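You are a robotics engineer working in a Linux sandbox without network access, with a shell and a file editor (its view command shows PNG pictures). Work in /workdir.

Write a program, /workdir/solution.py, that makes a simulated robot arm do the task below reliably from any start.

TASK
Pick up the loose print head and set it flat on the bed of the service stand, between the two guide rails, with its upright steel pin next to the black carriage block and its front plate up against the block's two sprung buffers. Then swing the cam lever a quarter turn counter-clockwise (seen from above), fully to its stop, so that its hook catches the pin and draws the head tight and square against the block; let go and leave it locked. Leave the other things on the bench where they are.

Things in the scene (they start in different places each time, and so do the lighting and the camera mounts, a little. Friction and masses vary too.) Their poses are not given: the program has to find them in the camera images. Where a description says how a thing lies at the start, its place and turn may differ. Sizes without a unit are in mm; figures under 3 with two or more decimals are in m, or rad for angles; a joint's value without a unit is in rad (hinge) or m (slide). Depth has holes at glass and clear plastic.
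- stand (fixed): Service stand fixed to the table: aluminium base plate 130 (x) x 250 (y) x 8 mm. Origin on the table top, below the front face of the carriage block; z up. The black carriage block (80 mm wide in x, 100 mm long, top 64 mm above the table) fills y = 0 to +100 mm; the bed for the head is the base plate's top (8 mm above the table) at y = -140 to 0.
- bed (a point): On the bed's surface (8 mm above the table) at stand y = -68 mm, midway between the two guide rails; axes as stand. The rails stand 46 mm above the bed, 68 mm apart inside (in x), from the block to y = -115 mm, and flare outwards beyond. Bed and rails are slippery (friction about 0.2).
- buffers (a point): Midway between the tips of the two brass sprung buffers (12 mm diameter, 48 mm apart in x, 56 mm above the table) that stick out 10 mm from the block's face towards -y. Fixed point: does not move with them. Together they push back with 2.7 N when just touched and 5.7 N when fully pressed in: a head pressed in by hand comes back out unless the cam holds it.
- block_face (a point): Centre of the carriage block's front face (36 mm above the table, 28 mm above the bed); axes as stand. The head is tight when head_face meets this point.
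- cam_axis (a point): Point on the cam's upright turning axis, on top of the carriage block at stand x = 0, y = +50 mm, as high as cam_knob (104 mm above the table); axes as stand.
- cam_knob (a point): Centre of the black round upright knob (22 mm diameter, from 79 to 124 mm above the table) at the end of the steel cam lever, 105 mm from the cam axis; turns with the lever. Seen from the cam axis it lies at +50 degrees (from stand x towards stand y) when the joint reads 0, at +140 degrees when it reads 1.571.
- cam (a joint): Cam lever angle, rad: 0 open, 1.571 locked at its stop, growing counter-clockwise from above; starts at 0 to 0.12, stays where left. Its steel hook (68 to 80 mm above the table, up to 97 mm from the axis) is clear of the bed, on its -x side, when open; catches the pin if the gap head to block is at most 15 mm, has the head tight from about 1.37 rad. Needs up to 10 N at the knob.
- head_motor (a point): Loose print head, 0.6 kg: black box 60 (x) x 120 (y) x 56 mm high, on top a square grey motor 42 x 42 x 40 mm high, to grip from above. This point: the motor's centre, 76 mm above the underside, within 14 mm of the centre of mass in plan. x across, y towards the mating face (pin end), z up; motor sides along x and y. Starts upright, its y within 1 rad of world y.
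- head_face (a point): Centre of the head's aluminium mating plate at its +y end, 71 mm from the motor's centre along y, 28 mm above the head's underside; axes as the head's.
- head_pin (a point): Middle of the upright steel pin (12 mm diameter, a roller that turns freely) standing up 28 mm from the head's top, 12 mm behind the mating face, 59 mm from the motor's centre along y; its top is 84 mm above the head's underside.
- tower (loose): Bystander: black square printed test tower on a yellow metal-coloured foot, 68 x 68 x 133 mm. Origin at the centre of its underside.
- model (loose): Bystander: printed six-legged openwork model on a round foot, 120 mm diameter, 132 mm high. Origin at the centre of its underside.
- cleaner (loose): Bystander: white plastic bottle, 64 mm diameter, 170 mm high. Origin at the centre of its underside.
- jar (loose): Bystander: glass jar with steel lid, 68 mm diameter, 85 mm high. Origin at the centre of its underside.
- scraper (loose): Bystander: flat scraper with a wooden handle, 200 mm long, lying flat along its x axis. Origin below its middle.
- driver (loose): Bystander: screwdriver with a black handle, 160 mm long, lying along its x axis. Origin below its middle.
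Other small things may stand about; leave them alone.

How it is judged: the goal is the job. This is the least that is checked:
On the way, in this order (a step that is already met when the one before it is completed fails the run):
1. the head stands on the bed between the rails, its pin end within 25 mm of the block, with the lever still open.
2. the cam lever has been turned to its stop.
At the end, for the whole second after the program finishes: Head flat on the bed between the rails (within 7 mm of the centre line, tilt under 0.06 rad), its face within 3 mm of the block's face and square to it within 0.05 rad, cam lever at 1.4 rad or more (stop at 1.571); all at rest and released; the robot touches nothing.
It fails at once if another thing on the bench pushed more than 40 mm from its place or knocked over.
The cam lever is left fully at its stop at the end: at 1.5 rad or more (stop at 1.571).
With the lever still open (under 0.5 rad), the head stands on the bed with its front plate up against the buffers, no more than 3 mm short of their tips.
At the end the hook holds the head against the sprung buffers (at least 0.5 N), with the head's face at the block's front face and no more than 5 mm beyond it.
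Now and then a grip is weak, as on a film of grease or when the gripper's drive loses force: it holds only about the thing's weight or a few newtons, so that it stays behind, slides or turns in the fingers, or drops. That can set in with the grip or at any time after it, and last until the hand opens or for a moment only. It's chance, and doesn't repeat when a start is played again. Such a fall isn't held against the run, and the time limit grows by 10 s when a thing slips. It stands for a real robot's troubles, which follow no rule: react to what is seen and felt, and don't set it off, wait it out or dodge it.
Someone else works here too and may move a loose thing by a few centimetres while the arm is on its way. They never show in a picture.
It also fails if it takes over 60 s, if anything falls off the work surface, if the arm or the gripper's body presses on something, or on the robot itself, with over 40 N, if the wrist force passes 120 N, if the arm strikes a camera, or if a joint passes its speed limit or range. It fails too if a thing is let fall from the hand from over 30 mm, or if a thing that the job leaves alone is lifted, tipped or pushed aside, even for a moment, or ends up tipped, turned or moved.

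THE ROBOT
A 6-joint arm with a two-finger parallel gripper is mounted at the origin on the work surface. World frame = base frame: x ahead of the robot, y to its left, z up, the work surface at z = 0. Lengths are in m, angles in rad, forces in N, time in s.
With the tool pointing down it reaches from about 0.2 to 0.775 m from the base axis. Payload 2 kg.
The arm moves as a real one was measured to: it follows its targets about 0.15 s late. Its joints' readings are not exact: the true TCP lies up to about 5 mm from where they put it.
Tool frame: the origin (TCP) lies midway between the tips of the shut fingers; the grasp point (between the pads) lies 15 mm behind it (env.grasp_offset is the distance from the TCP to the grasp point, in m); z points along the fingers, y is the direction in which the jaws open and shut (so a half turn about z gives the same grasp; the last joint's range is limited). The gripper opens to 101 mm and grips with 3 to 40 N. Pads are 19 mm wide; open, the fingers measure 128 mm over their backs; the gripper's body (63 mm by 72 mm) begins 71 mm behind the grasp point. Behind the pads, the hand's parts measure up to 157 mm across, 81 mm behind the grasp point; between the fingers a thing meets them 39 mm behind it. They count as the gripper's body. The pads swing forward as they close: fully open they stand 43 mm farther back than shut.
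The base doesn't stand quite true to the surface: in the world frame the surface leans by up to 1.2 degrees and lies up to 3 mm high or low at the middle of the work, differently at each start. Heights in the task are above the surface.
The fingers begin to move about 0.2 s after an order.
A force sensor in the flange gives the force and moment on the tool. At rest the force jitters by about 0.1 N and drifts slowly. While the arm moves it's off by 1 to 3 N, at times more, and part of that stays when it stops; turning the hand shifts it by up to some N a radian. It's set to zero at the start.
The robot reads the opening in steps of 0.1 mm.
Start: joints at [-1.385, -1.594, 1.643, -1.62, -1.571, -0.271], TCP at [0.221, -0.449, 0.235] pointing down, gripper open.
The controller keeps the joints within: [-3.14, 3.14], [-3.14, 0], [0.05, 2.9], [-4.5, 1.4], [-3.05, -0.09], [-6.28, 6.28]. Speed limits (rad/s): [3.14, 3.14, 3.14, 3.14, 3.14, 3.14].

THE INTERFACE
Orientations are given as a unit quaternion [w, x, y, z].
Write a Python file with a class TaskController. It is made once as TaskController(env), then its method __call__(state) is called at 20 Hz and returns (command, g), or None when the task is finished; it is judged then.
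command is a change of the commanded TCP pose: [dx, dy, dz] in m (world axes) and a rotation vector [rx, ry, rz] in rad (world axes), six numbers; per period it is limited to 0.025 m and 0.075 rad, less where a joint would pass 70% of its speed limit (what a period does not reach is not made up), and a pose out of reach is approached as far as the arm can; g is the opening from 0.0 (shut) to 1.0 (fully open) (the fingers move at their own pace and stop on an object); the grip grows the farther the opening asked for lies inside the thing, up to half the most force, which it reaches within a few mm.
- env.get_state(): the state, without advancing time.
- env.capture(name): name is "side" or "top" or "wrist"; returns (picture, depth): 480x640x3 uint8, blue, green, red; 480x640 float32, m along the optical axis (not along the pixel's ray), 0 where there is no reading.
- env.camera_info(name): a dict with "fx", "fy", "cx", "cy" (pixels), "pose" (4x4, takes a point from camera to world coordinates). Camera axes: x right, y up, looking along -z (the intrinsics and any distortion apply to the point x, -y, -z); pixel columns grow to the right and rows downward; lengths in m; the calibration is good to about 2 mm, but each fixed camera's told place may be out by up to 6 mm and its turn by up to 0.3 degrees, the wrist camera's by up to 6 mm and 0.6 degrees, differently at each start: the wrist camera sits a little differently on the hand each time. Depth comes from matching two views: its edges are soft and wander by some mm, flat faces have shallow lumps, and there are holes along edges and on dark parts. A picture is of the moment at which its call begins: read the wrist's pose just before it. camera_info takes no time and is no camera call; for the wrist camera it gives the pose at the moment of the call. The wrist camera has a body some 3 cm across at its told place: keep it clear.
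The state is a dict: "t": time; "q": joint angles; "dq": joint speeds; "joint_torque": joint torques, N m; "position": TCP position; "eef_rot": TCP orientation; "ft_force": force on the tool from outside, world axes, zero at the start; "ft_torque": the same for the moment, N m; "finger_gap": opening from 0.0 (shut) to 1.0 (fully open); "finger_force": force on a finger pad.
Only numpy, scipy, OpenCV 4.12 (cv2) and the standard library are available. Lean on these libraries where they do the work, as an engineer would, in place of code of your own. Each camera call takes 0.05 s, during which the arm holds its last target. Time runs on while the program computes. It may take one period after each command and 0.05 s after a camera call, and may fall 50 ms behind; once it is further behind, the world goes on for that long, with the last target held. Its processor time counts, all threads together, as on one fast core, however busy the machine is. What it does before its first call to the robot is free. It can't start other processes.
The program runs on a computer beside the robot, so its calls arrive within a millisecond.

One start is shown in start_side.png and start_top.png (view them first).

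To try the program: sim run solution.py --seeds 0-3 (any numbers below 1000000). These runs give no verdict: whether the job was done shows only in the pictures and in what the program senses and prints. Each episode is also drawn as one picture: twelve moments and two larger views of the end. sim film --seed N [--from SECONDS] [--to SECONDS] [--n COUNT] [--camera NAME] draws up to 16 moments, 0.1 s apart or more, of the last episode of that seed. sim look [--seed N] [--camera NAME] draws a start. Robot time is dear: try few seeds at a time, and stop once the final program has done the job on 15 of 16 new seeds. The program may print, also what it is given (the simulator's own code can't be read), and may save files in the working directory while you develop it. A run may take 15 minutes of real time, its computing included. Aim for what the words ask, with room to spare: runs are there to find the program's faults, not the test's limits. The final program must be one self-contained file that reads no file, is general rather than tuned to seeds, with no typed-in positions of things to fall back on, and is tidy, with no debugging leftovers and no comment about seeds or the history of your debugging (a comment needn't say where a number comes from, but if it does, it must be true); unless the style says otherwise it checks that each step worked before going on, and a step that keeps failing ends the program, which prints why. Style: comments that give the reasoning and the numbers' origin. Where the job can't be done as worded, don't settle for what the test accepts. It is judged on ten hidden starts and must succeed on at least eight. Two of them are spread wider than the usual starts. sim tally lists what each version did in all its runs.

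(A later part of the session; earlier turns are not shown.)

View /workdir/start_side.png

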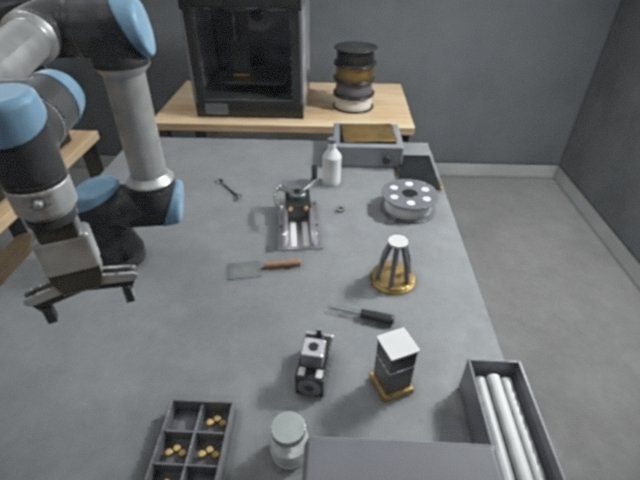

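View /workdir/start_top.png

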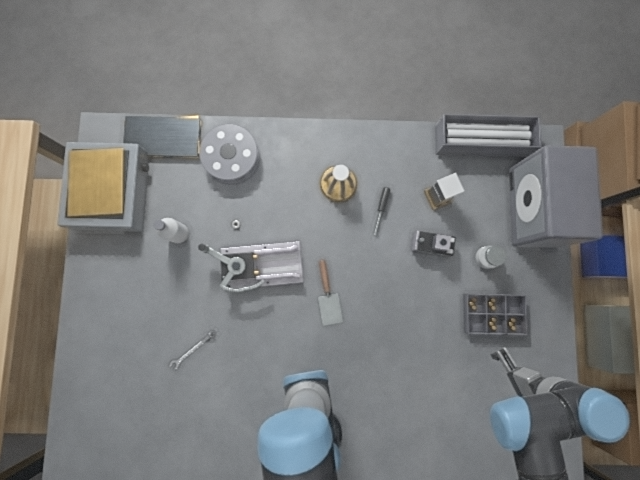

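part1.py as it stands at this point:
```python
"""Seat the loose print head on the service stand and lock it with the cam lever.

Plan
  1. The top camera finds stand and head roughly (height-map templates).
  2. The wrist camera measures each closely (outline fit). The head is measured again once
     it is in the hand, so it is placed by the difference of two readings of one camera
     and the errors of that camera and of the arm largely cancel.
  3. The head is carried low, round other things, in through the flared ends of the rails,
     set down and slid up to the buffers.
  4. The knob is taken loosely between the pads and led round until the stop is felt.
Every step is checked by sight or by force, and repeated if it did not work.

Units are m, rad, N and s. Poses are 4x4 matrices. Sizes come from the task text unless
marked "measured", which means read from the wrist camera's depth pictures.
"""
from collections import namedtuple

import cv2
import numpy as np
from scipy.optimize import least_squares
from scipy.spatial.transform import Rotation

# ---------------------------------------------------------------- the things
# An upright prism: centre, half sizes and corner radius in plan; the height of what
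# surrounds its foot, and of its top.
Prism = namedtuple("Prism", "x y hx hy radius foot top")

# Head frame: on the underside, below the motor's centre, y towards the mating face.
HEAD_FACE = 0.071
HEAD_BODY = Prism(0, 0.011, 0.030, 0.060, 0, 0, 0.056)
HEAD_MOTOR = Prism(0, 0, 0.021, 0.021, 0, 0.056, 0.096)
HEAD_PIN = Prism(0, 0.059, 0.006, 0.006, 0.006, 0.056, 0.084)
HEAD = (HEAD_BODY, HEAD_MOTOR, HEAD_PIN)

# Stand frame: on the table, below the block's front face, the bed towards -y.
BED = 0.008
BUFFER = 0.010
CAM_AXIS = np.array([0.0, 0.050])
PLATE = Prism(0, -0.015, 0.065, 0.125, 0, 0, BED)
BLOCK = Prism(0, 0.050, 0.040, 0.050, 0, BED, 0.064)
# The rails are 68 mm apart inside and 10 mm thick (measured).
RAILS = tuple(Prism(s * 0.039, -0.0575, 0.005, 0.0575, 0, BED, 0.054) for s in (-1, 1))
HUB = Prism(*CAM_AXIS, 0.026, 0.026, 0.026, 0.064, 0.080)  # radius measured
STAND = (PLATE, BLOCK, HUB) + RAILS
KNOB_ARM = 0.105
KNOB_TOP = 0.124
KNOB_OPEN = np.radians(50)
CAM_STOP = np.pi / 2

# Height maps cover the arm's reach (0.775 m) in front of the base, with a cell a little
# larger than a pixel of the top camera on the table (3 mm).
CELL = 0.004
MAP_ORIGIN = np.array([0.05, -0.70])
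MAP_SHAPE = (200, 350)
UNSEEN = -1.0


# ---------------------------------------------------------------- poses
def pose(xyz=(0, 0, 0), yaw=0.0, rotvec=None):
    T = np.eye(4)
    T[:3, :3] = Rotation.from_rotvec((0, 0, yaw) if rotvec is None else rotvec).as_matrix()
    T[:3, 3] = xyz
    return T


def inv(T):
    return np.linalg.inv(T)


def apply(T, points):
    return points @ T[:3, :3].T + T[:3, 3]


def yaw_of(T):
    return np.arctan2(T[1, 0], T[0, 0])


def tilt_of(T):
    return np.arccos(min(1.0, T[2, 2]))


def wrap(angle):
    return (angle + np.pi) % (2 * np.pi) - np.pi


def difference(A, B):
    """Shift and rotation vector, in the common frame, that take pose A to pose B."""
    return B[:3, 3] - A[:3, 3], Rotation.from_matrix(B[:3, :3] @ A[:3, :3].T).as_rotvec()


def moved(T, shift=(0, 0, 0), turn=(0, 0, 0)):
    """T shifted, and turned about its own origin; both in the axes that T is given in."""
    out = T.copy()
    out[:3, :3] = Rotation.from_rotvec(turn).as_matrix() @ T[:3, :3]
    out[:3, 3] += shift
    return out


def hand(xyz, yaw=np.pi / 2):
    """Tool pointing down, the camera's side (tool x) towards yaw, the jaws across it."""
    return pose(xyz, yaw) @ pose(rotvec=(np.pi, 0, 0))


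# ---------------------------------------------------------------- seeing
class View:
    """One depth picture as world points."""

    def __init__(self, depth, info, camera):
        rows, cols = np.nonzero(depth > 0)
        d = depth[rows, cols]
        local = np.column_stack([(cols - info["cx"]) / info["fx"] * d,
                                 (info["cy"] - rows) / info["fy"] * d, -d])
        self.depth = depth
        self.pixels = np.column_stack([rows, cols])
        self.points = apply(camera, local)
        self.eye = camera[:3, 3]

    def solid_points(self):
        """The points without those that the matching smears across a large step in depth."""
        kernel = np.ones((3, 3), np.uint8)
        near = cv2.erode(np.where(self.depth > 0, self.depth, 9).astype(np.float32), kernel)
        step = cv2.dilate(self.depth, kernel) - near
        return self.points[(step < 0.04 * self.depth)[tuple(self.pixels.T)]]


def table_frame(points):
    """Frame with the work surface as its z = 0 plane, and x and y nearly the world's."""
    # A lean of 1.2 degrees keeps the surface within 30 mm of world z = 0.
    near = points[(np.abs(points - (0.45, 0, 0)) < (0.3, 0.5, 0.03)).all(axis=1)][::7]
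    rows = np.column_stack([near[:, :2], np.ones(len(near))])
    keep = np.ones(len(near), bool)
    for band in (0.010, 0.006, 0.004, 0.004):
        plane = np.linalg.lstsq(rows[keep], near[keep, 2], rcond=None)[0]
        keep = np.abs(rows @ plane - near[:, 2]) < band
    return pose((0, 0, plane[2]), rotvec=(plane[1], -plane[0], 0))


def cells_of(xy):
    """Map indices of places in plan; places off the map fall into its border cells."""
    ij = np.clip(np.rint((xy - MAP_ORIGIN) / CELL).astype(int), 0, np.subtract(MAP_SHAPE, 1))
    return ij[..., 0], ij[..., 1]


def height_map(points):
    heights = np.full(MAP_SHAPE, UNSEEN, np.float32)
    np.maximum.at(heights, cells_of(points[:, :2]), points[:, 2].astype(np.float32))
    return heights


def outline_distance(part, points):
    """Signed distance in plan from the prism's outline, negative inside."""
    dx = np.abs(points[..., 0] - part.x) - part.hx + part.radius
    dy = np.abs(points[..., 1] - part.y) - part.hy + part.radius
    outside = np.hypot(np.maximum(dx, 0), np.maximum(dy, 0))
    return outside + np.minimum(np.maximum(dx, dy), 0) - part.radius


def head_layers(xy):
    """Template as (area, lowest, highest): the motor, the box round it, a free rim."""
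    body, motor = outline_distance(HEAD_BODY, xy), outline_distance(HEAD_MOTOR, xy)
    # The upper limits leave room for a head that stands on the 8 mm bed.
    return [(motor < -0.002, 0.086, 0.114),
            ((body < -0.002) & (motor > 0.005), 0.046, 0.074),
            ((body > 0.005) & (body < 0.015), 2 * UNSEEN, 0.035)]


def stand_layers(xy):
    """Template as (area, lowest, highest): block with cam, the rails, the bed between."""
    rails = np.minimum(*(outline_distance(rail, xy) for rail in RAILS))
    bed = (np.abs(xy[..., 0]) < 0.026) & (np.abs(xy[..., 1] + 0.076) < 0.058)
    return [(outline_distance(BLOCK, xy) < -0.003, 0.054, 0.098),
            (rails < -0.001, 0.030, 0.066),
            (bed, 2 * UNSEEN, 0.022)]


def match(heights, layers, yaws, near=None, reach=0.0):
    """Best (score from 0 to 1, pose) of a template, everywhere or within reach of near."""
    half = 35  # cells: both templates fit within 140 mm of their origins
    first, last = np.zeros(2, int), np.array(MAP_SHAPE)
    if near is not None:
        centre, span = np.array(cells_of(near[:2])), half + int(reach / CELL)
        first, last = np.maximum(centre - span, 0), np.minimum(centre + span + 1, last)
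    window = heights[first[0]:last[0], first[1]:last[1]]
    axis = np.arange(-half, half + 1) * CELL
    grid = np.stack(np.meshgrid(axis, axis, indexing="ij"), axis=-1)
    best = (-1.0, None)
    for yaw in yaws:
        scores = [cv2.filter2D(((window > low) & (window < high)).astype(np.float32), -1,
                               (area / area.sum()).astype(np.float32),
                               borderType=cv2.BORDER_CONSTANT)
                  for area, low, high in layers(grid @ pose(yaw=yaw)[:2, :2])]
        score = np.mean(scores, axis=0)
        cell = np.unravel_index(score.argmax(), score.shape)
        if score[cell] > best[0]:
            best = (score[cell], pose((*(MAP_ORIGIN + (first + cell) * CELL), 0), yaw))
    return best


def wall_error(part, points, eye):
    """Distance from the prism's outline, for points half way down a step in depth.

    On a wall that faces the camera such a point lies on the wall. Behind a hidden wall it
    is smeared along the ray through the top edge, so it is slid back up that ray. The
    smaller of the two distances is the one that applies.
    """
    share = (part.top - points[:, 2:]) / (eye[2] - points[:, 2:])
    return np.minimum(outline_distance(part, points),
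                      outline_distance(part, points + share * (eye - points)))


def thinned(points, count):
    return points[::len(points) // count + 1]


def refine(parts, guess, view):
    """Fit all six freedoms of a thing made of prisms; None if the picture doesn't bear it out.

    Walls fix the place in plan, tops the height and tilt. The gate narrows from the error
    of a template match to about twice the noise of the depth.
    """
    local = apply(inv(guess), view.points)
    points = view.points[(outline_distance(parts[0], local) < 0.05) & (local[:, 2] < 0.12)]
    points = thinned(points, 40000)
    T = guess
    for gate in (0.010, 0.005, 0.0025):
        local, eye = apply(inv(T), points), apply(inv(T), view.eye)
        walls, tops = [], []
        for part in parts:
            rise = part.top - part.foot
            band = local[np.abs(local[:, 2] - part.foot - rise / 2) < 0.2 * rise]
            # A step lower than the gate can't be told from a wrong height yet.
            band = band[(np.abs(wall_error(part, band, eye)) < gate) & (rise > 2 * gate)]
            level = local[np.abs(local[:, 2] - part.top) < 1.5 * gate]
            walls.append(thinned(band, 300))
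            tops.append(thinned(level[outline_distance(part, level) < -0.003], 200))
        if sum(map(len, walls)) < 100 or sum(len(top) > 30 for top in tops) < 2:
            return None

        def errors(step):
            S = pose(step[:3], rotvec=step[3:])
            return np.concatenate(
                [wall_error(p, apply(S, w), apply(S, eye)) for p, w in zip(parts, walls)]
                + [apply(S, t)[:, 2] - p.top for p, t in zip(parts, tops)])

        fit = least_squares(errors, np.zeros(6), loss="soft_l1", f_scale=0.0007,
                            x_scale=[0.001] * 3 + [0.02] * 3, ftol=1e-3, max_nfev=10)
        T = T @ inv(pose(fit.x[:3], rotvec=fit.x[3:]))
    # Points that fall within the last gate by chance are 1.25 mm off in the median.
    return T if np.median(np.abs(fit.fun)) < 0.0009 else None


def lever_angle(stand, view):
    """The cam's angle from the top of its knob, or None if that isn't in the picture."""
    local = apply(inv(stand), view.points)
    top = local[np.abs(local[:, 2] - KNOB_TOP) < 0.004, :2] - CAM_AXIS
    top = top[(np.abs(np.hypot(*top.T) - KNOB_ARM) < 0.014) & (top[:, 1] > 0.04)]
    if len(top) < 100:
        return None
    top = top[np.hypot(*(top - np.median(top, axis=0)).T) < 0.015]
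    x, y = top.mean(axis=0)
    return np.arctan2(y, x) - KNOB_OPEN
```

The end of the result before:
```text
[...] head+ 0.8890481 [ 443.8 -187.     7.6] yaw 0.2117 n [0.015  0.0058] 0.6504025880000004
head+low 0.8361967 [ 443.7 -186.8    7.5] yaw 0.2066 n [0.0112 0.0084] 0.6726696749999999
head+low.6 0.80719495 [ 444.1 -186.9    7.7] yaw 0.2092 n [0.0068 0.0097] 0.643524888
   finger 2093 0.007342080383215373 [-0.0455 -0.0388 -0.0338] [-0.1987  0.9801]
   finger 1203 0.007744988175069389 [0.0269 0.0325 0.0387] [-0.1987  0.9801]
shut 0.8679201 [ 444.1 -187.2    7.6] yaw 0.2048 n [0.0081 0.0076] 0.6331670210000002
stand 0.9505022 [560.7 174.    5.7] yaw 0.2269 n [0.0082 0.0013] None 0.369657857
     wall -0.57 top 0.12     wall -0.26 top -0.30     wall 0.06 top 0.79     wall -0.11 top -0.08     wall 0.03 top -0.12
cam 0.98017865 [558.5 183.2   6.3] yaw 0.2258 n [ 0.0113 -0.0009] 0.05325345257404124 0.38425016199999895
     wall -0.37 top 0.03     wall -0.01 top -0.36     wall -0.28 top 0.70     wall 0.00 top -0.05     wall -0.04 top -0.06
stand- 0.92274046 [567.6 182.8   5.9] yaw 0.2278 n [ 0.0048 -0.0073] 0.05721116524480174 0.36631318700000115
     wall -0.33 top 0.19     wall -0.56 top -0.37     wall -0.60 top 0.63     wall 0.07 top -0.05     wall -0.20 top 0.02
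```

```bash
cd /workdir; python3 - <<'E'
s=open('part1.py').read()
a=s.index('def match(');b=s.index('def wall_error')
s=s[:a]+'''def templates(layers, size, yaw_step):
    """A template's layers as filter kernels for every turn: [(yaw, [(kernel, low, high)])]."""
    half = round(size / CELL)
    axis = np.arange(-half, half + 1) * CELL
    grid = np.stack(np.meshgrid(axis, axis, indexing="ij"), axis=-1)
    return [(yaw, [((area / area.sum()).astype(np.float32), low, high)
                   for area, low, high in layers(grid @ pose(yaw=yaw)[:2, :2])])
            for yaw in np.arange(-np.pi, np.pi, yaw_step)]


# Half a yaw step moves the far end of either thing by 7 mm, inside refine()'s first gate.
HEAD_TEMPLATES = templates(head_layers, 0.096, 0.16)
STAND_TEMPLATES = templates(stand_layers, 0.140, 0.10)


def match(heights, kernels, around, reach, turn):
    """Best (score from 0 to 1, pose) of a template within reach and turn of a pose."""
    centre = np.array(cells_of(around[:2, 3]))
    span = len(kernels[0][1][0][0]) // 2 + int(reach / CELL)
    first = np.maximum(centre - span, 0)
    window = heights[first[0]:centre[0] + span + 1, first[1]:centre[1] + span + 1]
    best = (0.0, around)
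    for yaw, layers in kernels:
        if abs(wrap(yaw - yaw_of(around))) > turn:
            continue
        score = np.mean([cv2.filter2D(((window > low) & (window < high)).astype(np.float32),
                                      -1, kernel, borderType=cv2.BORDER_CONSTANT)
                         for kernel, low, high in layers], axis=0)
        cell = np.unravel_index(score.argmax(), score.shape)
        if score[cell] > best[0]:
            best = (score[cell], pose((*(MAP_ORIGIN + (first + cell) * CELL), 0), yaw))
    return best


'''+s[b:]
open('part1.py','w').write(s)
E
cat > part2.py <<'E'


def finger_offset(points):
    """The wrist camera's error in tool x and y, from points (tool frame) on the two fingers.

    The fingers' sides face the camera, 10 mm from the tool's axis (measured), and stand
    evenly about it. With the jaws at READY they reach from 18 to 47 mm behind the TCP.
    """
    sides = []
    for sign in (-1, 1):
        inside = np.abs(points - (0, sign * 0.037, -0.031)) < (0.03, 0.02, 0.008)
        finger = points[inside.all(axis=1)]
        if len(finger) < 200:
            raise Failed("the fingers are not in the wrist camera's picture")
        flat = finger[:, 0] > np.percentile(finger[:, 0], 70) - 0.002
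        sides.append(np.median(finger[flat], axis=0))
    x, y, _ = np.mean(sides, axis=0)
    return np.array([x - 0.010, y, 0])


# ---------------------------------------------------------------- the way to the stand
CLEARANCE = 0.025  # under the carried head: little, so that a dropped head lands upright
GATE_GAP = 0.185   # face to block where the head lines up: 45 mm behind the base plate
LANDING_GAP = 0.018  # face to block where it is set down: 8 mm short of the buffers
ROUTE_STEPS = 24


def on_bed(gap, lift=0.0):
    """Pose in the stand's frame of a centred head with this gap from face to block."""
    return pose((0, -HEAD_FACE - gap, BED + lift))


def plan_route(clutter, start, stand):
    """Rows of (x, y, height, yaw, free below) in the table frame, to the gate and on in.

    Curves to the gate are compared by length, height and how much they pass over, since
    a head that drops should fall only a little and hit nothing.
    """
    gate, landing = stand @ on_bed(GATE_GAP), stand @ on_bed(LANDING_GAP)
    a, b = start[:2, 3], gate[:2, 3]
    u = np.linspace(0, 1, ROUTE_STEPS + 1)[:, None]
    entry = b + u[1:] * (landing[:2, 3] - b)
    yaws = yaw_of(start) + wrap(yaw_of(gate) - yaw_of(start)) * np.append(u, np.ones(len(entry)))
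    # The head's outline is grown by 20 mm for the errors of top camera and arm.
    outline = np.mgrid[-0.050:0.051:0.01, -0.069:0.092:0.01].reshape(2, -1)
    footprint = np.array([(pose(yaw=yaw)[:2, :2] @ outline).T for yaw in yaws])
    # Spreading the map closes the gaps between those sample points. The hand's wide parts
    # are up to 80 mm from its axis and begin 115 mm above the head's underside.
    under_head = cv2.dilate(clutter, np.ones((3, 3), np.uint8))
    under_hand = cv2.dilate(clutter, cv2.getStructuringElement(cv2.MORPH_ELLIPSE, (41, 41))) - 0.115
    best_cost, best = np.inf, None
    for bend in np.mgrid[-0.24:0.25:0.06, -0.12:0.13:0.06].reshape(2, -1).T:
        curve = (1 - u) ** 2 * a + 2 * u * (1 - u) * ((a + b) / 2 + bend) + u ** 2 * b
        xy = np.vstack([curve, entry])
        radius = np.hypot(*xy.T)
        # Stay inside the arm's reach (0.2 to 0.775 m), unless the ends themselves are near it.
        out_of_reach = np.maximum(np.maximum(0.30 - radius, radius - 0.74), 0).sum()
        places = xy[:, None] + footprint
        below = under_head[cells_of(places)]
        # Past the gate the head runs between the rails, so the stand is not in its way.
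        past_gate = (places[ROUTE_STEPS + 1:] - stand[:2, 3]) @ stand[:2, 1] > -0.165
        below[ROUTE_STEPS + 1:][past_gate] = 0
        below = np.maximum(below.max(axis=1), under_hand[cells_of(xy)])
        free = below < 0.012  # above the top camera's noise, below a tool's handle
        steps = np.append(0, np.hypot(*np.diff(xy, axis=0).T))
        along = np.cumsum(steps)
        needed = np.where(free, 0, below) + CLEARANCE
        heights = (needed - 0.7 * np.abs(along[:, None] - along)).max(axis=1)  # 35 degree ramps
        cost = steps @ (1 + 30 * heights + 5 * ~free) + 10 * out_of_reach
        if cost < best_cost:
            best_cost, best = cost, np.column_stack([xy, heights, yaws, free])
    return best


# ---------------------------------------------------------------- moving
PERIOD = 0.05
JAW_SPAN = 0.101
READY = 0.6    # 61 mm: 10 mm to spare each side of the motor, and the hand still narrow
HOLD = 0.25    # far enough inside the 42 mm motor for the full grip
TRAVEL_HEIGHT = 0.21  # of the TCP: 40 mm over the tallest bystander
MIN_SCORE = 0.7  # of a template match; the right thing scores 0.8 to 1


class Failed(Exception):
    """The job can't go on; the message says why."""


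class Retry(Exception):
    """A step did not work, but the hand is free again and it can be repeated."""


class Arm:
    """Motions as generators that yield one command per period."""

    def __init__(self, env):
        self.env = env
        self.state = env.get_state()
        self.target = self.tool
        self.opening = 1.0
        self.camera_error = np.zeros(3)

    @property
    def tool(self):
        T = pose(self.state["position"])
        T[:3, :3] = Rotation.from_quat(self.state["eef_rot"], scalar_first=True).as_matrix()
        return T

    @property
    def gap(self):
        return self.state["finger_gap"] * JAW_SPAN

    @property
    def force(self):
        return np.array(self.state["ft_force"])

    def look(self, name="wrist"):
        self.state = self.env.get_state()
        info = self.env.camera_info(name)
        camera = np.array(info["pose"])
        if name == "wrist":
            camera = moved(camera, -self.tool[:3, :3] @ self.camera_error)
        return View(self.env.capture(name)[1], info, camera)

    def step(self, goal):
        """One period towards goal, within the limits per period (0.025 m, 0.075 rad)."""
        shift, turn = difference(self.target, goal)
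        scale = 1 / max(1, np.linalg.norm(shift) / 0.024, np.linalg.norm(turn) / 0.072)
        self.target = moved(self.target, scale * shift, scale * turn)
        yield scale * np.append(shift, turn), self.opening

    def wait(self, seconds):
        """Hold still; returns the mean force over the later half of the time."""
        forces = []
        for _ in range(round(seconds / PERIOD)):
            yield from self.step(self.target)
            forces.append(self.force)
        return np.mean(forces[len(forces) // 2:], axis=0)

    def follow(self, path, seconds, stop=None, ease=True):
        """Follow path(0..1). Returns False if stop() ended it, with the arm halted."""
        count = max(int(np.ceil(seconds / PERIOD)), 4)
        for u in np.arange(1, count + 1) / count:
            yield from self.step(path(u * u * (3 - 2 * u) if ease else u))
            if stop and stop():
                # The target is 0.15 s ahead of the arm: take that lead back.
                yield from self.step(self.tool)
                return False
        return True

    def move(self, goal, speed=0.28, stop=None, ease=True):
        """Straight line at this mean speed, turning at 0.9 rad/s or less on average."""
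        start = self.target
        shift, turn = difference(start, goal)
        seconds = max(np.linalg.norm(shift) / speed, np.linalg.norm(turn) / 0.9)
        if ease:
            seconds += 0.2
        return (yield from self.follow(lambda u: moved(start, u * shift, u * turn),
                                       seconds, stop, ease))

    def settle(self):
        """Let the arm catch up in free space, and make up what a speed limit cut off."""
        for _ in range(3):
            yield from self.wait(0.3)
            shift, turn = difference(self.tool, self.target)
            if np.linalg.norm(shift) < 0.002 and np.linalg.norm(turn) < 0.01:
                return
            yield from self.wait(0.2)
            goal, self.target = self.target, self.tool
            yield from self.move(goal)
        raise Failed("the arm can't reach %s" % np.round(self.target[:3, 3], 3))

    def jaws(self, opening):
        """Order an opening and wait until the fingers have stopped."""
        self.opening = opening
        yield from self.wait(0.3)  # they begin to move after 0.2 s
        for _ in range(15):
            before = self.gap
            yield from self.wait(0.1)
            if abs(self.gap - before) < 0.0003:
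                return

    def pushed(self, limit, direction=None):
        """A stop condition: the force has changed by limit, in all or along a direction."""
        rest = self.force
        if direction is None:
            return lambda: np.linalg.norm(self.force - rest) > limit
        return lambda: (self.force - rest) @ direction > limit


class SlipWatch:
    """A stop condition: the head has moved in the hand, or left it.

    A held head stands still in the wrist camera's picture, so its depth is compared with
    that at the start. A picture costs a period, so one is taken every fifth period, and at
    once when the fingers' opening or the weight on the hand changes.
    """

    def __init__(self, arm, view, head):
        local = apply(inv(head), view.points)
        on_top = (outline_distance(HEAD_BODY, local) < -0.003) & (local[:, 1] > 0.012)
        self.pixels = tuple(thinned(view.pixels[on_top], 3000).T)
        self.depth = view.depth[self.pixels]
        self.arm, self.gap, self.weight = arm, arm.gap, arm.force[2]
        self.periods = 0
        self.slipped = False

    def __call__(self):
        self.periods += 1
        lighter = self.arm.force[2] - self.weight > 4  # the head weighs 5.9 N
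        if abs(self.arm.gap - self.gap) > 0.002:
            self.slipped = True
        elif self.periods % 5 == 0 or lighter:
            depth = self.arm.env.capture("wrist")[1][self.pixels]
            self.slipped = np.mean((depth > 0) & (np.abs(depth - self.depth) > 0.004)) > 0.2
        return self.slipped


# ---------------------------------------------------------------- the job
# The tool in the head's frame, with the camera over the pin end. The pads lie 6 mm ahead of
# the motor's centre, towards the box's middle, and their tips about 10 mm above the box.
GRASP = hand((0, 0.006, 0.061))
# In the stand's frame: a view of all of it, and a closer one from near where the head is
# let go, so that the camera's error in turn (0.6 degrees) has little leverage.
FAR_VIEW = hand((0, 0.060, TRAVEL_HEIGHT))
NEAR_VIEW = hand((0, -0.050, 0.150))


class TaskController:
    def __init__(self, env):
        self.arm = Arm(env)
        self.table = self.stand = self.head = None  # latest known poses, in the world
        self.clutter = None  # height map of all but the head, in the table frame
        self.script = self.run()

    def __call__(self, state):
        self.arm.state = state
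        try:
            return next(self.script, None)
        except Failed as reason:
            self.say("giving up: %s" % reason)
            return None

    def say(self, text):
        print("%5.1f s  %s" % (self.arm.state["t"], text))

    def run(self):
        arm = self.arm
        arm.opening = READY
        yield from arm.wait(PERIOD)
        self.survey()
        yield from arm.jaws(READY)
        arm.camera_error = finger_offset(apply(inv(arm.tool), arm.look().points))
        yield from self.find_stand()
        yield from self.seat_head()
        # From here on each round looks at the stand and does what is still missing.
        for _ in range(6):
            gap, square, angle = yield from self.inspect()
            # 0.03 rad and 2 mm are some three times the errors of these readings.
            if angle > CAM_STOP - 0.03 and square and gap < 0.002:
                self.say("done: the head is tight and the lever at its stop")
                return
            # Up against the buffers (10 mm), well inside the 15 mm that the hook catches.
            if square and gap < BUFFER + 0.002:
                yield from self.swing_lever(angle, CAM_STOP)
            elif angle > 0.2:
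                yield from self.swing_lever(angle, 0.0)
            else:
                yield from self.seat_head()
        raise Failed("the head is still not locked after six rounds")

    # ---- looking
    def heights(self, view):
        return height_map(apply(inv(self.table), view.solid_points()))

    def search(self, heights, kernels, around=None, reach=1.0, turn=np.pi):
        """World pose of the best match, near a world pose or anywhere; None if it's poor."""
        around = pose() if around is None else inv(self.table) @ around
        score, found = match(heights, kernels, around, reach, turn)
        return self.table @ found if score > MIN_SCORE else None

    def survey(self):
        """Table, stand, head and clutter from the top camera, while the arm is aside."""
        view = self.arm.look("top")
        self.table = table_frame(view.points)
        heights = self.heights(view)
        # The head's y is within 1 rad of world y, and the stand faces the same way.
        self.head = self.search(heights, HEAD_TEMPLATES, turn=1.5)
        self.stand = self.search(heights, STAND_TEMPLATES, turn=1.5)
        if self.head is None or self.stand is None:
            raise Failed("the top camera shows no %s" % ("head" if self.head is None else "stand"))
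        self.clutter = np.zeros(MAP_SHAPE, np.float32)
        self.note_clutter(view, 0.012)

    def note_clutter(self, view, margin):
        """Add a picture to the map, without the head (and a margin) or the arm above."""
        points = view.solid_points()
        points = points[outline_distance(HEAD_BODY, apply(inv(self.head), points)) > margin]
        points = apply(inv(self.table), points)
        self.clutter = np.maximum(self.clutter, height_map(points[points[:, 2] < 0.19]))

    def find_stand(self):
        arm = self.arm
        arm.opening = 1.0  # takes the fingers out of the picture
        yield from self.travel(self.stand @ FAR_VIEW)
        for _ in range(3):
            view = arm.look()
            guess = self.search(self.heights(view), STAND_TEMPLATES, self.stand, 0.03, 0.2)
            stand = None if guess is None else refine(STAND, guess, view)
            if stand is not None:
                break
        else:
            raise Failed("the wrist camera can't make out the stand")
        yield from arm.move(stand @ NEAR_VIEW)
        yield from arm.settle()
        closer = refine(STAND, stand, arm.look())
        self.stand = stand if closer is None else closer

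    def see_head(self, view):
        """The head's pose in a wrist picture: where it was, or else anywhere near."""
        head = refine(HEAD, self.head, view)
        if head is not None:
            return head
        guess = self.search(self.heights(view), HEAD_TEMPLATES, self.head, 0.1)
        return None if guess is None else refine(HEAD, guess, view)

    def find_head(self):
        """Look down on the head's last known place; failing that, ask the top camera."""
        arm = self.arm
        for _ in range(2):
            # 30 mm ahead of the motor, which leaves room round the head in the picture.
            yield from self.travel(self.level(self.head) @ hand((0, 0.03, TRAVEL_HEIGHT)))
            view = arm.look()
            head = self.see_head(view)
            if head is not None:
                self.head = head
                self.note_clutter(view, 0.010)
                self.note_clutter(arm.look("top"), 0.025)
                return
            yield from self.travel(self.stand @ FAR_VIEW)
            head = self.search(self.heights(arm.look("top")), HEAD_TEMPLATES)
            if head is not None:
                self.head = head
        raise Failed("no upright head is to be seen")

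    def inspect(self):
        """(gap from face to block, head flat and square between the rails, cam angle)."""
        arm = self.arm
        yield from self.travel(self.stand @ FAR_VIEW, opening=1.0)
        for _ in range(3):
            view = arm.look()
            stand = refine(STAND, self.stand, view)
            angle = None if stand is None else lever_angle(stand, view)
            if angle is None:
                continue
            self.cam = stand @ pose((*CAM_AXIS, 0))
            head = self.see_head(view)
            if head is None:
                continue
            self.head = head
            seat = inv(stand) @ head
            gap = -apply(seat, np.array([0, HEAD_FACE, 0.028]))[1]
            self.say("gap %.1f mm, off centre %.1f mm, lift %.1f mm, turn %.3f, tilt %.3f, cam %.3f"
                     % (gap * 1e3, seat[0, 3] * 1e3, (seat[2, 3] - BED) * 1e3,
                        yaw_of(seat), tilt_of(seat), angle))
            square = (abs(seat[0, 3]) < 0.006 and abs(seat[2, 3] - BED) < 0.004
                      and abs(yaw_of(seat)) < 0.045 and tilt_of(seat) < 0.04)
            return gap, square, angle
        if angle is None:
            raise Failed("the wrist camera can't make out the stand and its lever")
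        return np.inf, False, angle

    # ---- moving about
    def level(self, T):
        """The pose flat on the table below T."""
        local = inv(self.table) @ T
        return self.table @ pose((*local[:2, 3], 0), yaw_of(local))

    def travel(self, goal, opening=None):
        """Straight up to the height that clears everything, then across to goal."""
        arm = self.arm
        rise = TRAVEL_HEIGHT - (inv(self.table) @ arm.target)[2, 3]
        if rise > 0.02:
            yield from arm.move(moved(arm.target, rise * self.table[:3, 2]))
        if opening is not None:
            arm.opening = opening
        # The hand's turn is reckoned from world y, so that the wrist never winds up.
        start = arm.target
        total = wrap(yaw_of(goal) - np.pi / 2) - wrap(yaw_of(start) - np.pi / 2)
        shift, lean = difference(moved(start, turn=(0, 0, total)), goal)
        seconds = 0.2 + max(np.linalg.norm(shift) / 0.28, abs(total) / 0.9)
        yield from arm.follow(
            lambda u: moved(moved(start, turn=(0, 0, u * total)), u * shift, u * lean), seconds)
        yield from arm.settle()

    # ---- the head
    def seat_head(self):
        for _ in range(5):
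            try:
                yield from self.grasp_head()
                yield from self.carry_head()
                yield from self.slide_head_home()
                return
            except Retry as reason:
                self.say("again: %s" % reason)
        raise Failed("five tries did not bring the head to the buffers")

    def grasp_head(self):
        """Come down in stages and look at each, since someone may move the head meanwhile."""
        arm = self.arm
        arm.opening = READY
        yield from self.find_head()
        for _ in range(4):
            aim = self.head
            # 50 mm up, the fingertips are still 25 mm above the motor.
            yield from arm.move(aim @ pose((0, 0, 0.050)) @ GRASP, 0.2)
            yield from arm.settle()
            head = self.see_head(arm.look())
            if head is None:
                raise Retry("lost sight of the head")
            self.head = head
            if self.within(aim, head, 0.005, 0.06):
                break
        else:
            raise Retry("the head doesn't keep still")
        aim = self.head
        if not (yield from arm.move(aim @ GRASP, 0.08, arm.pushed(10))):
            raise Retry("the fingers met something on the way down")
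        yield from arm.wait(0.25)
        head = self.see_head(arm.look())
        if head is None or not self.within(aim, head, 0.005, 0.08):
            raise Retry("the head was moved")
        self.head = head
        yield from arm.jaws(HOLD)
        if abs(arm.gap - 2 * HEAD_MOTOR.hx) > 0.003:
            gap = arm.gap
            yield from arm.jaws(READY)
            raise Retry("the fingers shut to %.0f mm, not on the motor" % (gap * 1e3))

    @staticmethod
    def within(A, B, distance, angle):
        shift, turn = difference(A, B)
        return np.linalg.norm(shift) < distance and np.linalg.norm(turn) < angle

    def check_hold(self):
        """Measure the head in the hand anew. Returns a SlipWatch, or None if it has slipped."""
        view = self.arm.look()
        tool = self.arm.tool
        expected = tool @ inv(self.hold)
        head = refine(HEAD, expected, view)
        if head is None or not self.within(expected, head, 0.005, 0.06):
            return None
        self.head, self.hold = head, inv(head) @ tool
        return SlipWatch(self.arm, view, head)

    def carry_head(self):
        """From the closed grip to just above the landing place on the bed."""
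        arm = self.arm
        self.hold = inv(self.head) @ arm.tool
        floor = inv(self.table) @ self.head  # where it stood, should it have to go back
        seat = inv(self.stand) @ self.head
        between_rails = (abs(seat[0, 3]) < 0.012 and abs(yaw_of(seat)) < 0.15
                         and -0.145 < seat[1, 3] + HEAD_FACE < 0)
        lift = 0.010 if between_rails else 0.015
        yield from arm.move(moved(arm.target, lift * self.table[:3, 2]), 0.05)
        yield from arm.wait(0.3)
        watch = self.check_hold()
        if watch is None:
            yield from self.abandon_grip("the head did not come up with the hand")

        if between_rails:
            bump = arm.pushed(15)
            goal = self.stand @ on_bed(LANDING_GAP, 0.010) @ self.hold
            if not (yield from arm.move(goal, 0.08, lambda: bump() or watch())):
                yield from self.abandon_grip("the head caught or slipped between the rails")
        else:
            # The route's heights count from the table as the wrist camera saw it at the stand.
            frame = self.stand @ inv(self.level(self.stand)) @ self.table
            route = plan_route(self.clutter, inv(frame) @ self.head, inv(frame) @ self.stand)
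            self.say("carrying the head up to %.0f mm high" % (route[:, 2].max() * 1e3))
            for first, last, speed in ((0, ROUTE_STEPS, 0.14), (ROUTE_STEPS, len(route) - 1, 0.10)):
                watch = yield from self.carry_leg(frame, route, first, last, speed, watch)

    def carry_leg(self, frame, route, first, last, speed, watch):
        """Carry the head along part of the route and check the hold at its end."""
        arm = self.arm
        along = np.append(0, np.cumsum(np.linalg.norm(np.diff(route[:, :3], axis=0), axis=1)))
        # A turn counts as the distance it moves the head's far corner.
        along += 0.1 * np.abs(route[:, 3] - route[0, 3]) + 1e-6 * np.arange(len(route))
        reached = along[first]

        def tool_at(distance):
            nonlocal reached
            reached = distance
            x, y, z, yaw = (np.interp(distance, along, column) for column in route.T[:4])
            return frame @ pose((x, y, z), yaw) @ self.hold

        def go_to(end, stop):
            begin = reached
            return arm.follow(lambda u: tool_at(begin + u * (end - begin)),
                              0.2 + abs(end - begin) / speed, stop)

        # Turning the hand shifts the force reading by some N, hence the wide limit.
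        bump = arm.pushed(18)

        def trouble():
            return bump() or watch()

        if ((yield from arm.move(tool_at(reached), 0.1, trouble))
                and (yield from go_to(along[last], trouble))):
            yield from arm.wait(0.25)
            checked = self.check_hold()
            if checked is not None:
                return checked
        reason = "the head met something" if bump() else "the head slipped in the fingers"
        # If it still hangs in the hand over something, take it to the nearest free place.
        free = along[route[:, 4] > 0]
        if arm.gap > 0.035 and len(free) and np.interp(reached, along, route[:, 4]) < 1:
            yield from go_to(free[np.abs(free - reached).argmin()], arm.pushed(18))
        yield from self.abandon_grip(reason)

    def abandon_grip(self, reason):
        """Put the head down below the hand, if it is still there, let go and raise Retry."""
        arm = self.arm
        yield from arm.wait(0.15)
        self.head = arm.target @ inv(self.hold)
        if arm.gap > 0.035:
            # Down to where it would stand on the table. 15 N turn a tilted head flat again.
            height = (inv(self.table) @ self.head)[2, 3] - (inv(self.table) @ self.stand)[2, 3]
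            up = self.table[:3, 2]
            stop = arm.pushed(15, up)
            fast = moved(arm.target, -max(height - 0.030, 0) * up)
            slow = moved(arm.target, -(height + 0.003) * up)
            if (yield from arm.move(fast, 0.08, stop)):
                yield from arm.move(slow, 0.03, stop, ease=False)
            self.head = arm.target @ inv(self.hold)
        yield from arm.jaws(READY)
        raise Retry(reason)

    def slide_head_home(self):
        """Set the head on the bed, slide it up to the buffers and let go."""
        arm = self.arm
        up, forward = self.stand[:3, 2], self.stand[:3, 1]

        def tool_at(gap, lift):
            return self.stand @ on_bed(gap, lift) @ self.hold

        if not (yield from arm.move(tool_at(LANDING_GAP, 0.004), 0.06, arm.pushed(10))):
            yield from self.abandon_grip("the head met something above the bed")
        yield from arm.wait(0.3)
        if self.check_hold() is None:
            yield from self.abandon_grip("the head slipped above the bed")
        # The bed is found by touch: half the head's weight comes off the hand.
        if (yield from arm.move(tool_at(LANDING_GAP, -0.005), 0.007, arm.pushed(3, up), ease=False)):
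            yield from self.abandon_grip("the bed was not felt")
        yield from arm.wait(0.2)
        lift = (inv(self.stand) @ arm.target @ inv(self.hold))[2, 3] - BED
        # Let go with the buffers pressed in, the head would shoot back on the slippery bed
        # by more than it was pressed. So aim only 0.5 mm past their tips.
        yield from arm.move(tool_at(BUFFER - 0.0005, lift), 0.012, arm.pushed(12, -forward))
        yield from arm.wait(0.3)
        self.head = arm.tool @ inv(self.hold)
        yield from arm.jaws(READY)

    # ---- the lever
    def swing_lever(self, angle, end):
        """Lead the knob from angle to the stop at end (CAM_STOP or 0), and let go.

        The hand turns with the lever, its jaws across the knob's way and 6 mm wider than
        the knob. One pad pushes squarely, and an error in the radius only lets the knob
        slide along that pad, where a tight grip would fight the lever's bearing.
        """
        arm = self.arm
        sense = np.sign(end - angle) if abs(end - angle) > 0.2 else (1 if end else -1)
        play = 0.003 / KNOB_ARM

        def tool_at(a, height=0.093):  # the fingertips about 15 mm above the lever
            return self.cam @ pose(yaw=KNOB_OPEN + a) @ hand((KNOB_ARM, 0, height), 0)

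        yield from self.travel(tool_at(angle, TRAVEL_HEIGHT), opening=0.48)
        yield from arm.move(tool_at(angle, 0.140), 0.2)
        if not (yield from arm.move(tool_at(angle), 0.08, arm.pushed(12))):
            self.say("the fingers met something on the way down to the knob")
            return
        yield from arm.jaws(0.028 / JAW_SPAN)
        # The lever needs up to 10 N, and the turn shifts the reading by some N more.
        near = end + sense * (play - 0.07)
        if sense * (near - angle) > 0:
            clear = yield from arm.follow(lambda u: tool_at(angle + u * (near - angle)),
                                          0.3 + abs(near - angle) / 0.5, arm.pushed(30))
        else:
            clear, near = True, angle
        if clear:
            yield from arm.wait(0.2)
            # Creep on, up to 0.08 rad past where the stop was seen, until it is felt.
            past = end + sense * (play + 0.08)
            against = -sense * (self.cam @ pose(yaw=KNOB_OPEN + end))[:3, 1]
            missed = yield from arm.follow(lambda u: tool_at(near + u * (past - near)),
                                           abs(past - near) / 0.08, arm.pushed(12, against), False)
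            self.say("the lever's stop was %s" % ("not felt" if missed else "felt"))
        else:
            self.say("the lever jammed on its way")
        yield from arm.jaws(0.48)
E
cat > dbg.py <<'E'

import pickle, time as _t
_Base=TaskController
_look=Arm.look
_PICS=[]
def _lk(self,name='wrist'):
    v=_look(self,name);_PICS.append((self.state['t'],name,v.depth,self.env.camera_info(name),self.tool,self.camera_error));return v
Arm.look=_lk
class TaskController(_Base):
    def __init__(s,env):
        super().__init__(env);s.L=[];s.id='%d'%(_t.time()*10%1e7)
    def __call__(s,st):
        g=s.script;n=[]
        r=super().__call__(st)
        while g is not None and hasattr(g,'gi_code'): n.append(g.gi_code.co_name);g=g.gi_yieldfrom
        s.L.append((st['t'],'/'.join(n[1:-1]),st['position'],s.arm.target[:3,3],st['ft_force'],st['finger_gap'],st['finger_force'],yaw_of(s.arm.tool)))
        if r is None:
            print('log',s.id,'camerr',s.arm.camera_error);pickle.dump((s.L,_PICS,s.table,s.stand,s.clutter),open('/workdir/data/r_%s.pkl'%s.id,'wb'))
        return r
E
cat > lg.py <<'E'
import pickle,sys,numpy as np
np.set_printoptions(precision=1,suppress=True,floatmode='fixed')
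L,P,tb,S,cl=pickle.load(open('data/r_%s.pkl'%sys.argv[1],'rb'))
a,b=(float(x) for x in sys.argv[2:4]) if len(sys.argv)>2 else (0,0);last=None;k=int(sys.argv[4]) if len(sys.argv)>4 else 1
for i,(t,n,p,tg,f,g,ff,y) in enumerate(L):
    if (a<=t<=b and i%k==0) or (b==0 and n!=last): print('%.2f'%t,n[-45:],(p-S[:3,3])@S[:3,:3]*1e3,(tg-p)@S[:3,:3]*1e3,'F',f@S[:3,:3],'gap %.1f ff %.1f yaw %.3f'%(g*101,ff,y))
    last=n
E
cat part1.py part2.py > solution.py; cat solution.py dbg.py > dev.py; sim run dev.py --seeds 0-0
```

```text
seed 0: ran (34.93 s, 1.13 s of it while the program computed)
  peaks (forces smoothed over 0.04 s; joint_speed as a share of its limit): {'wrist_N': 21.27, 'joint_speed': 0.39}
  printed:
     11.4 s  carrying the head up to 60 mm high
     23.2 s  gap 10.0 mm, off centre -3.0 mm, lift 0.2 mm, turn -0.003, tilt 0.001, cam 0.105
     30.8 s  the lever's stop was felt
     33.5 s  gap 0.0 mm, off centre 0.1 mm, lift 0.2 mm, turn -0.001, tilt 0.010, cam 1.553
     33.5 s  done: the head is tight and the lever at its stop
    log 2238765 camerr [-0.00335644  0.00252498  0.        ]
seed 0 drawn, picture: /workdir/pics/film_4_0.png
1 run
```

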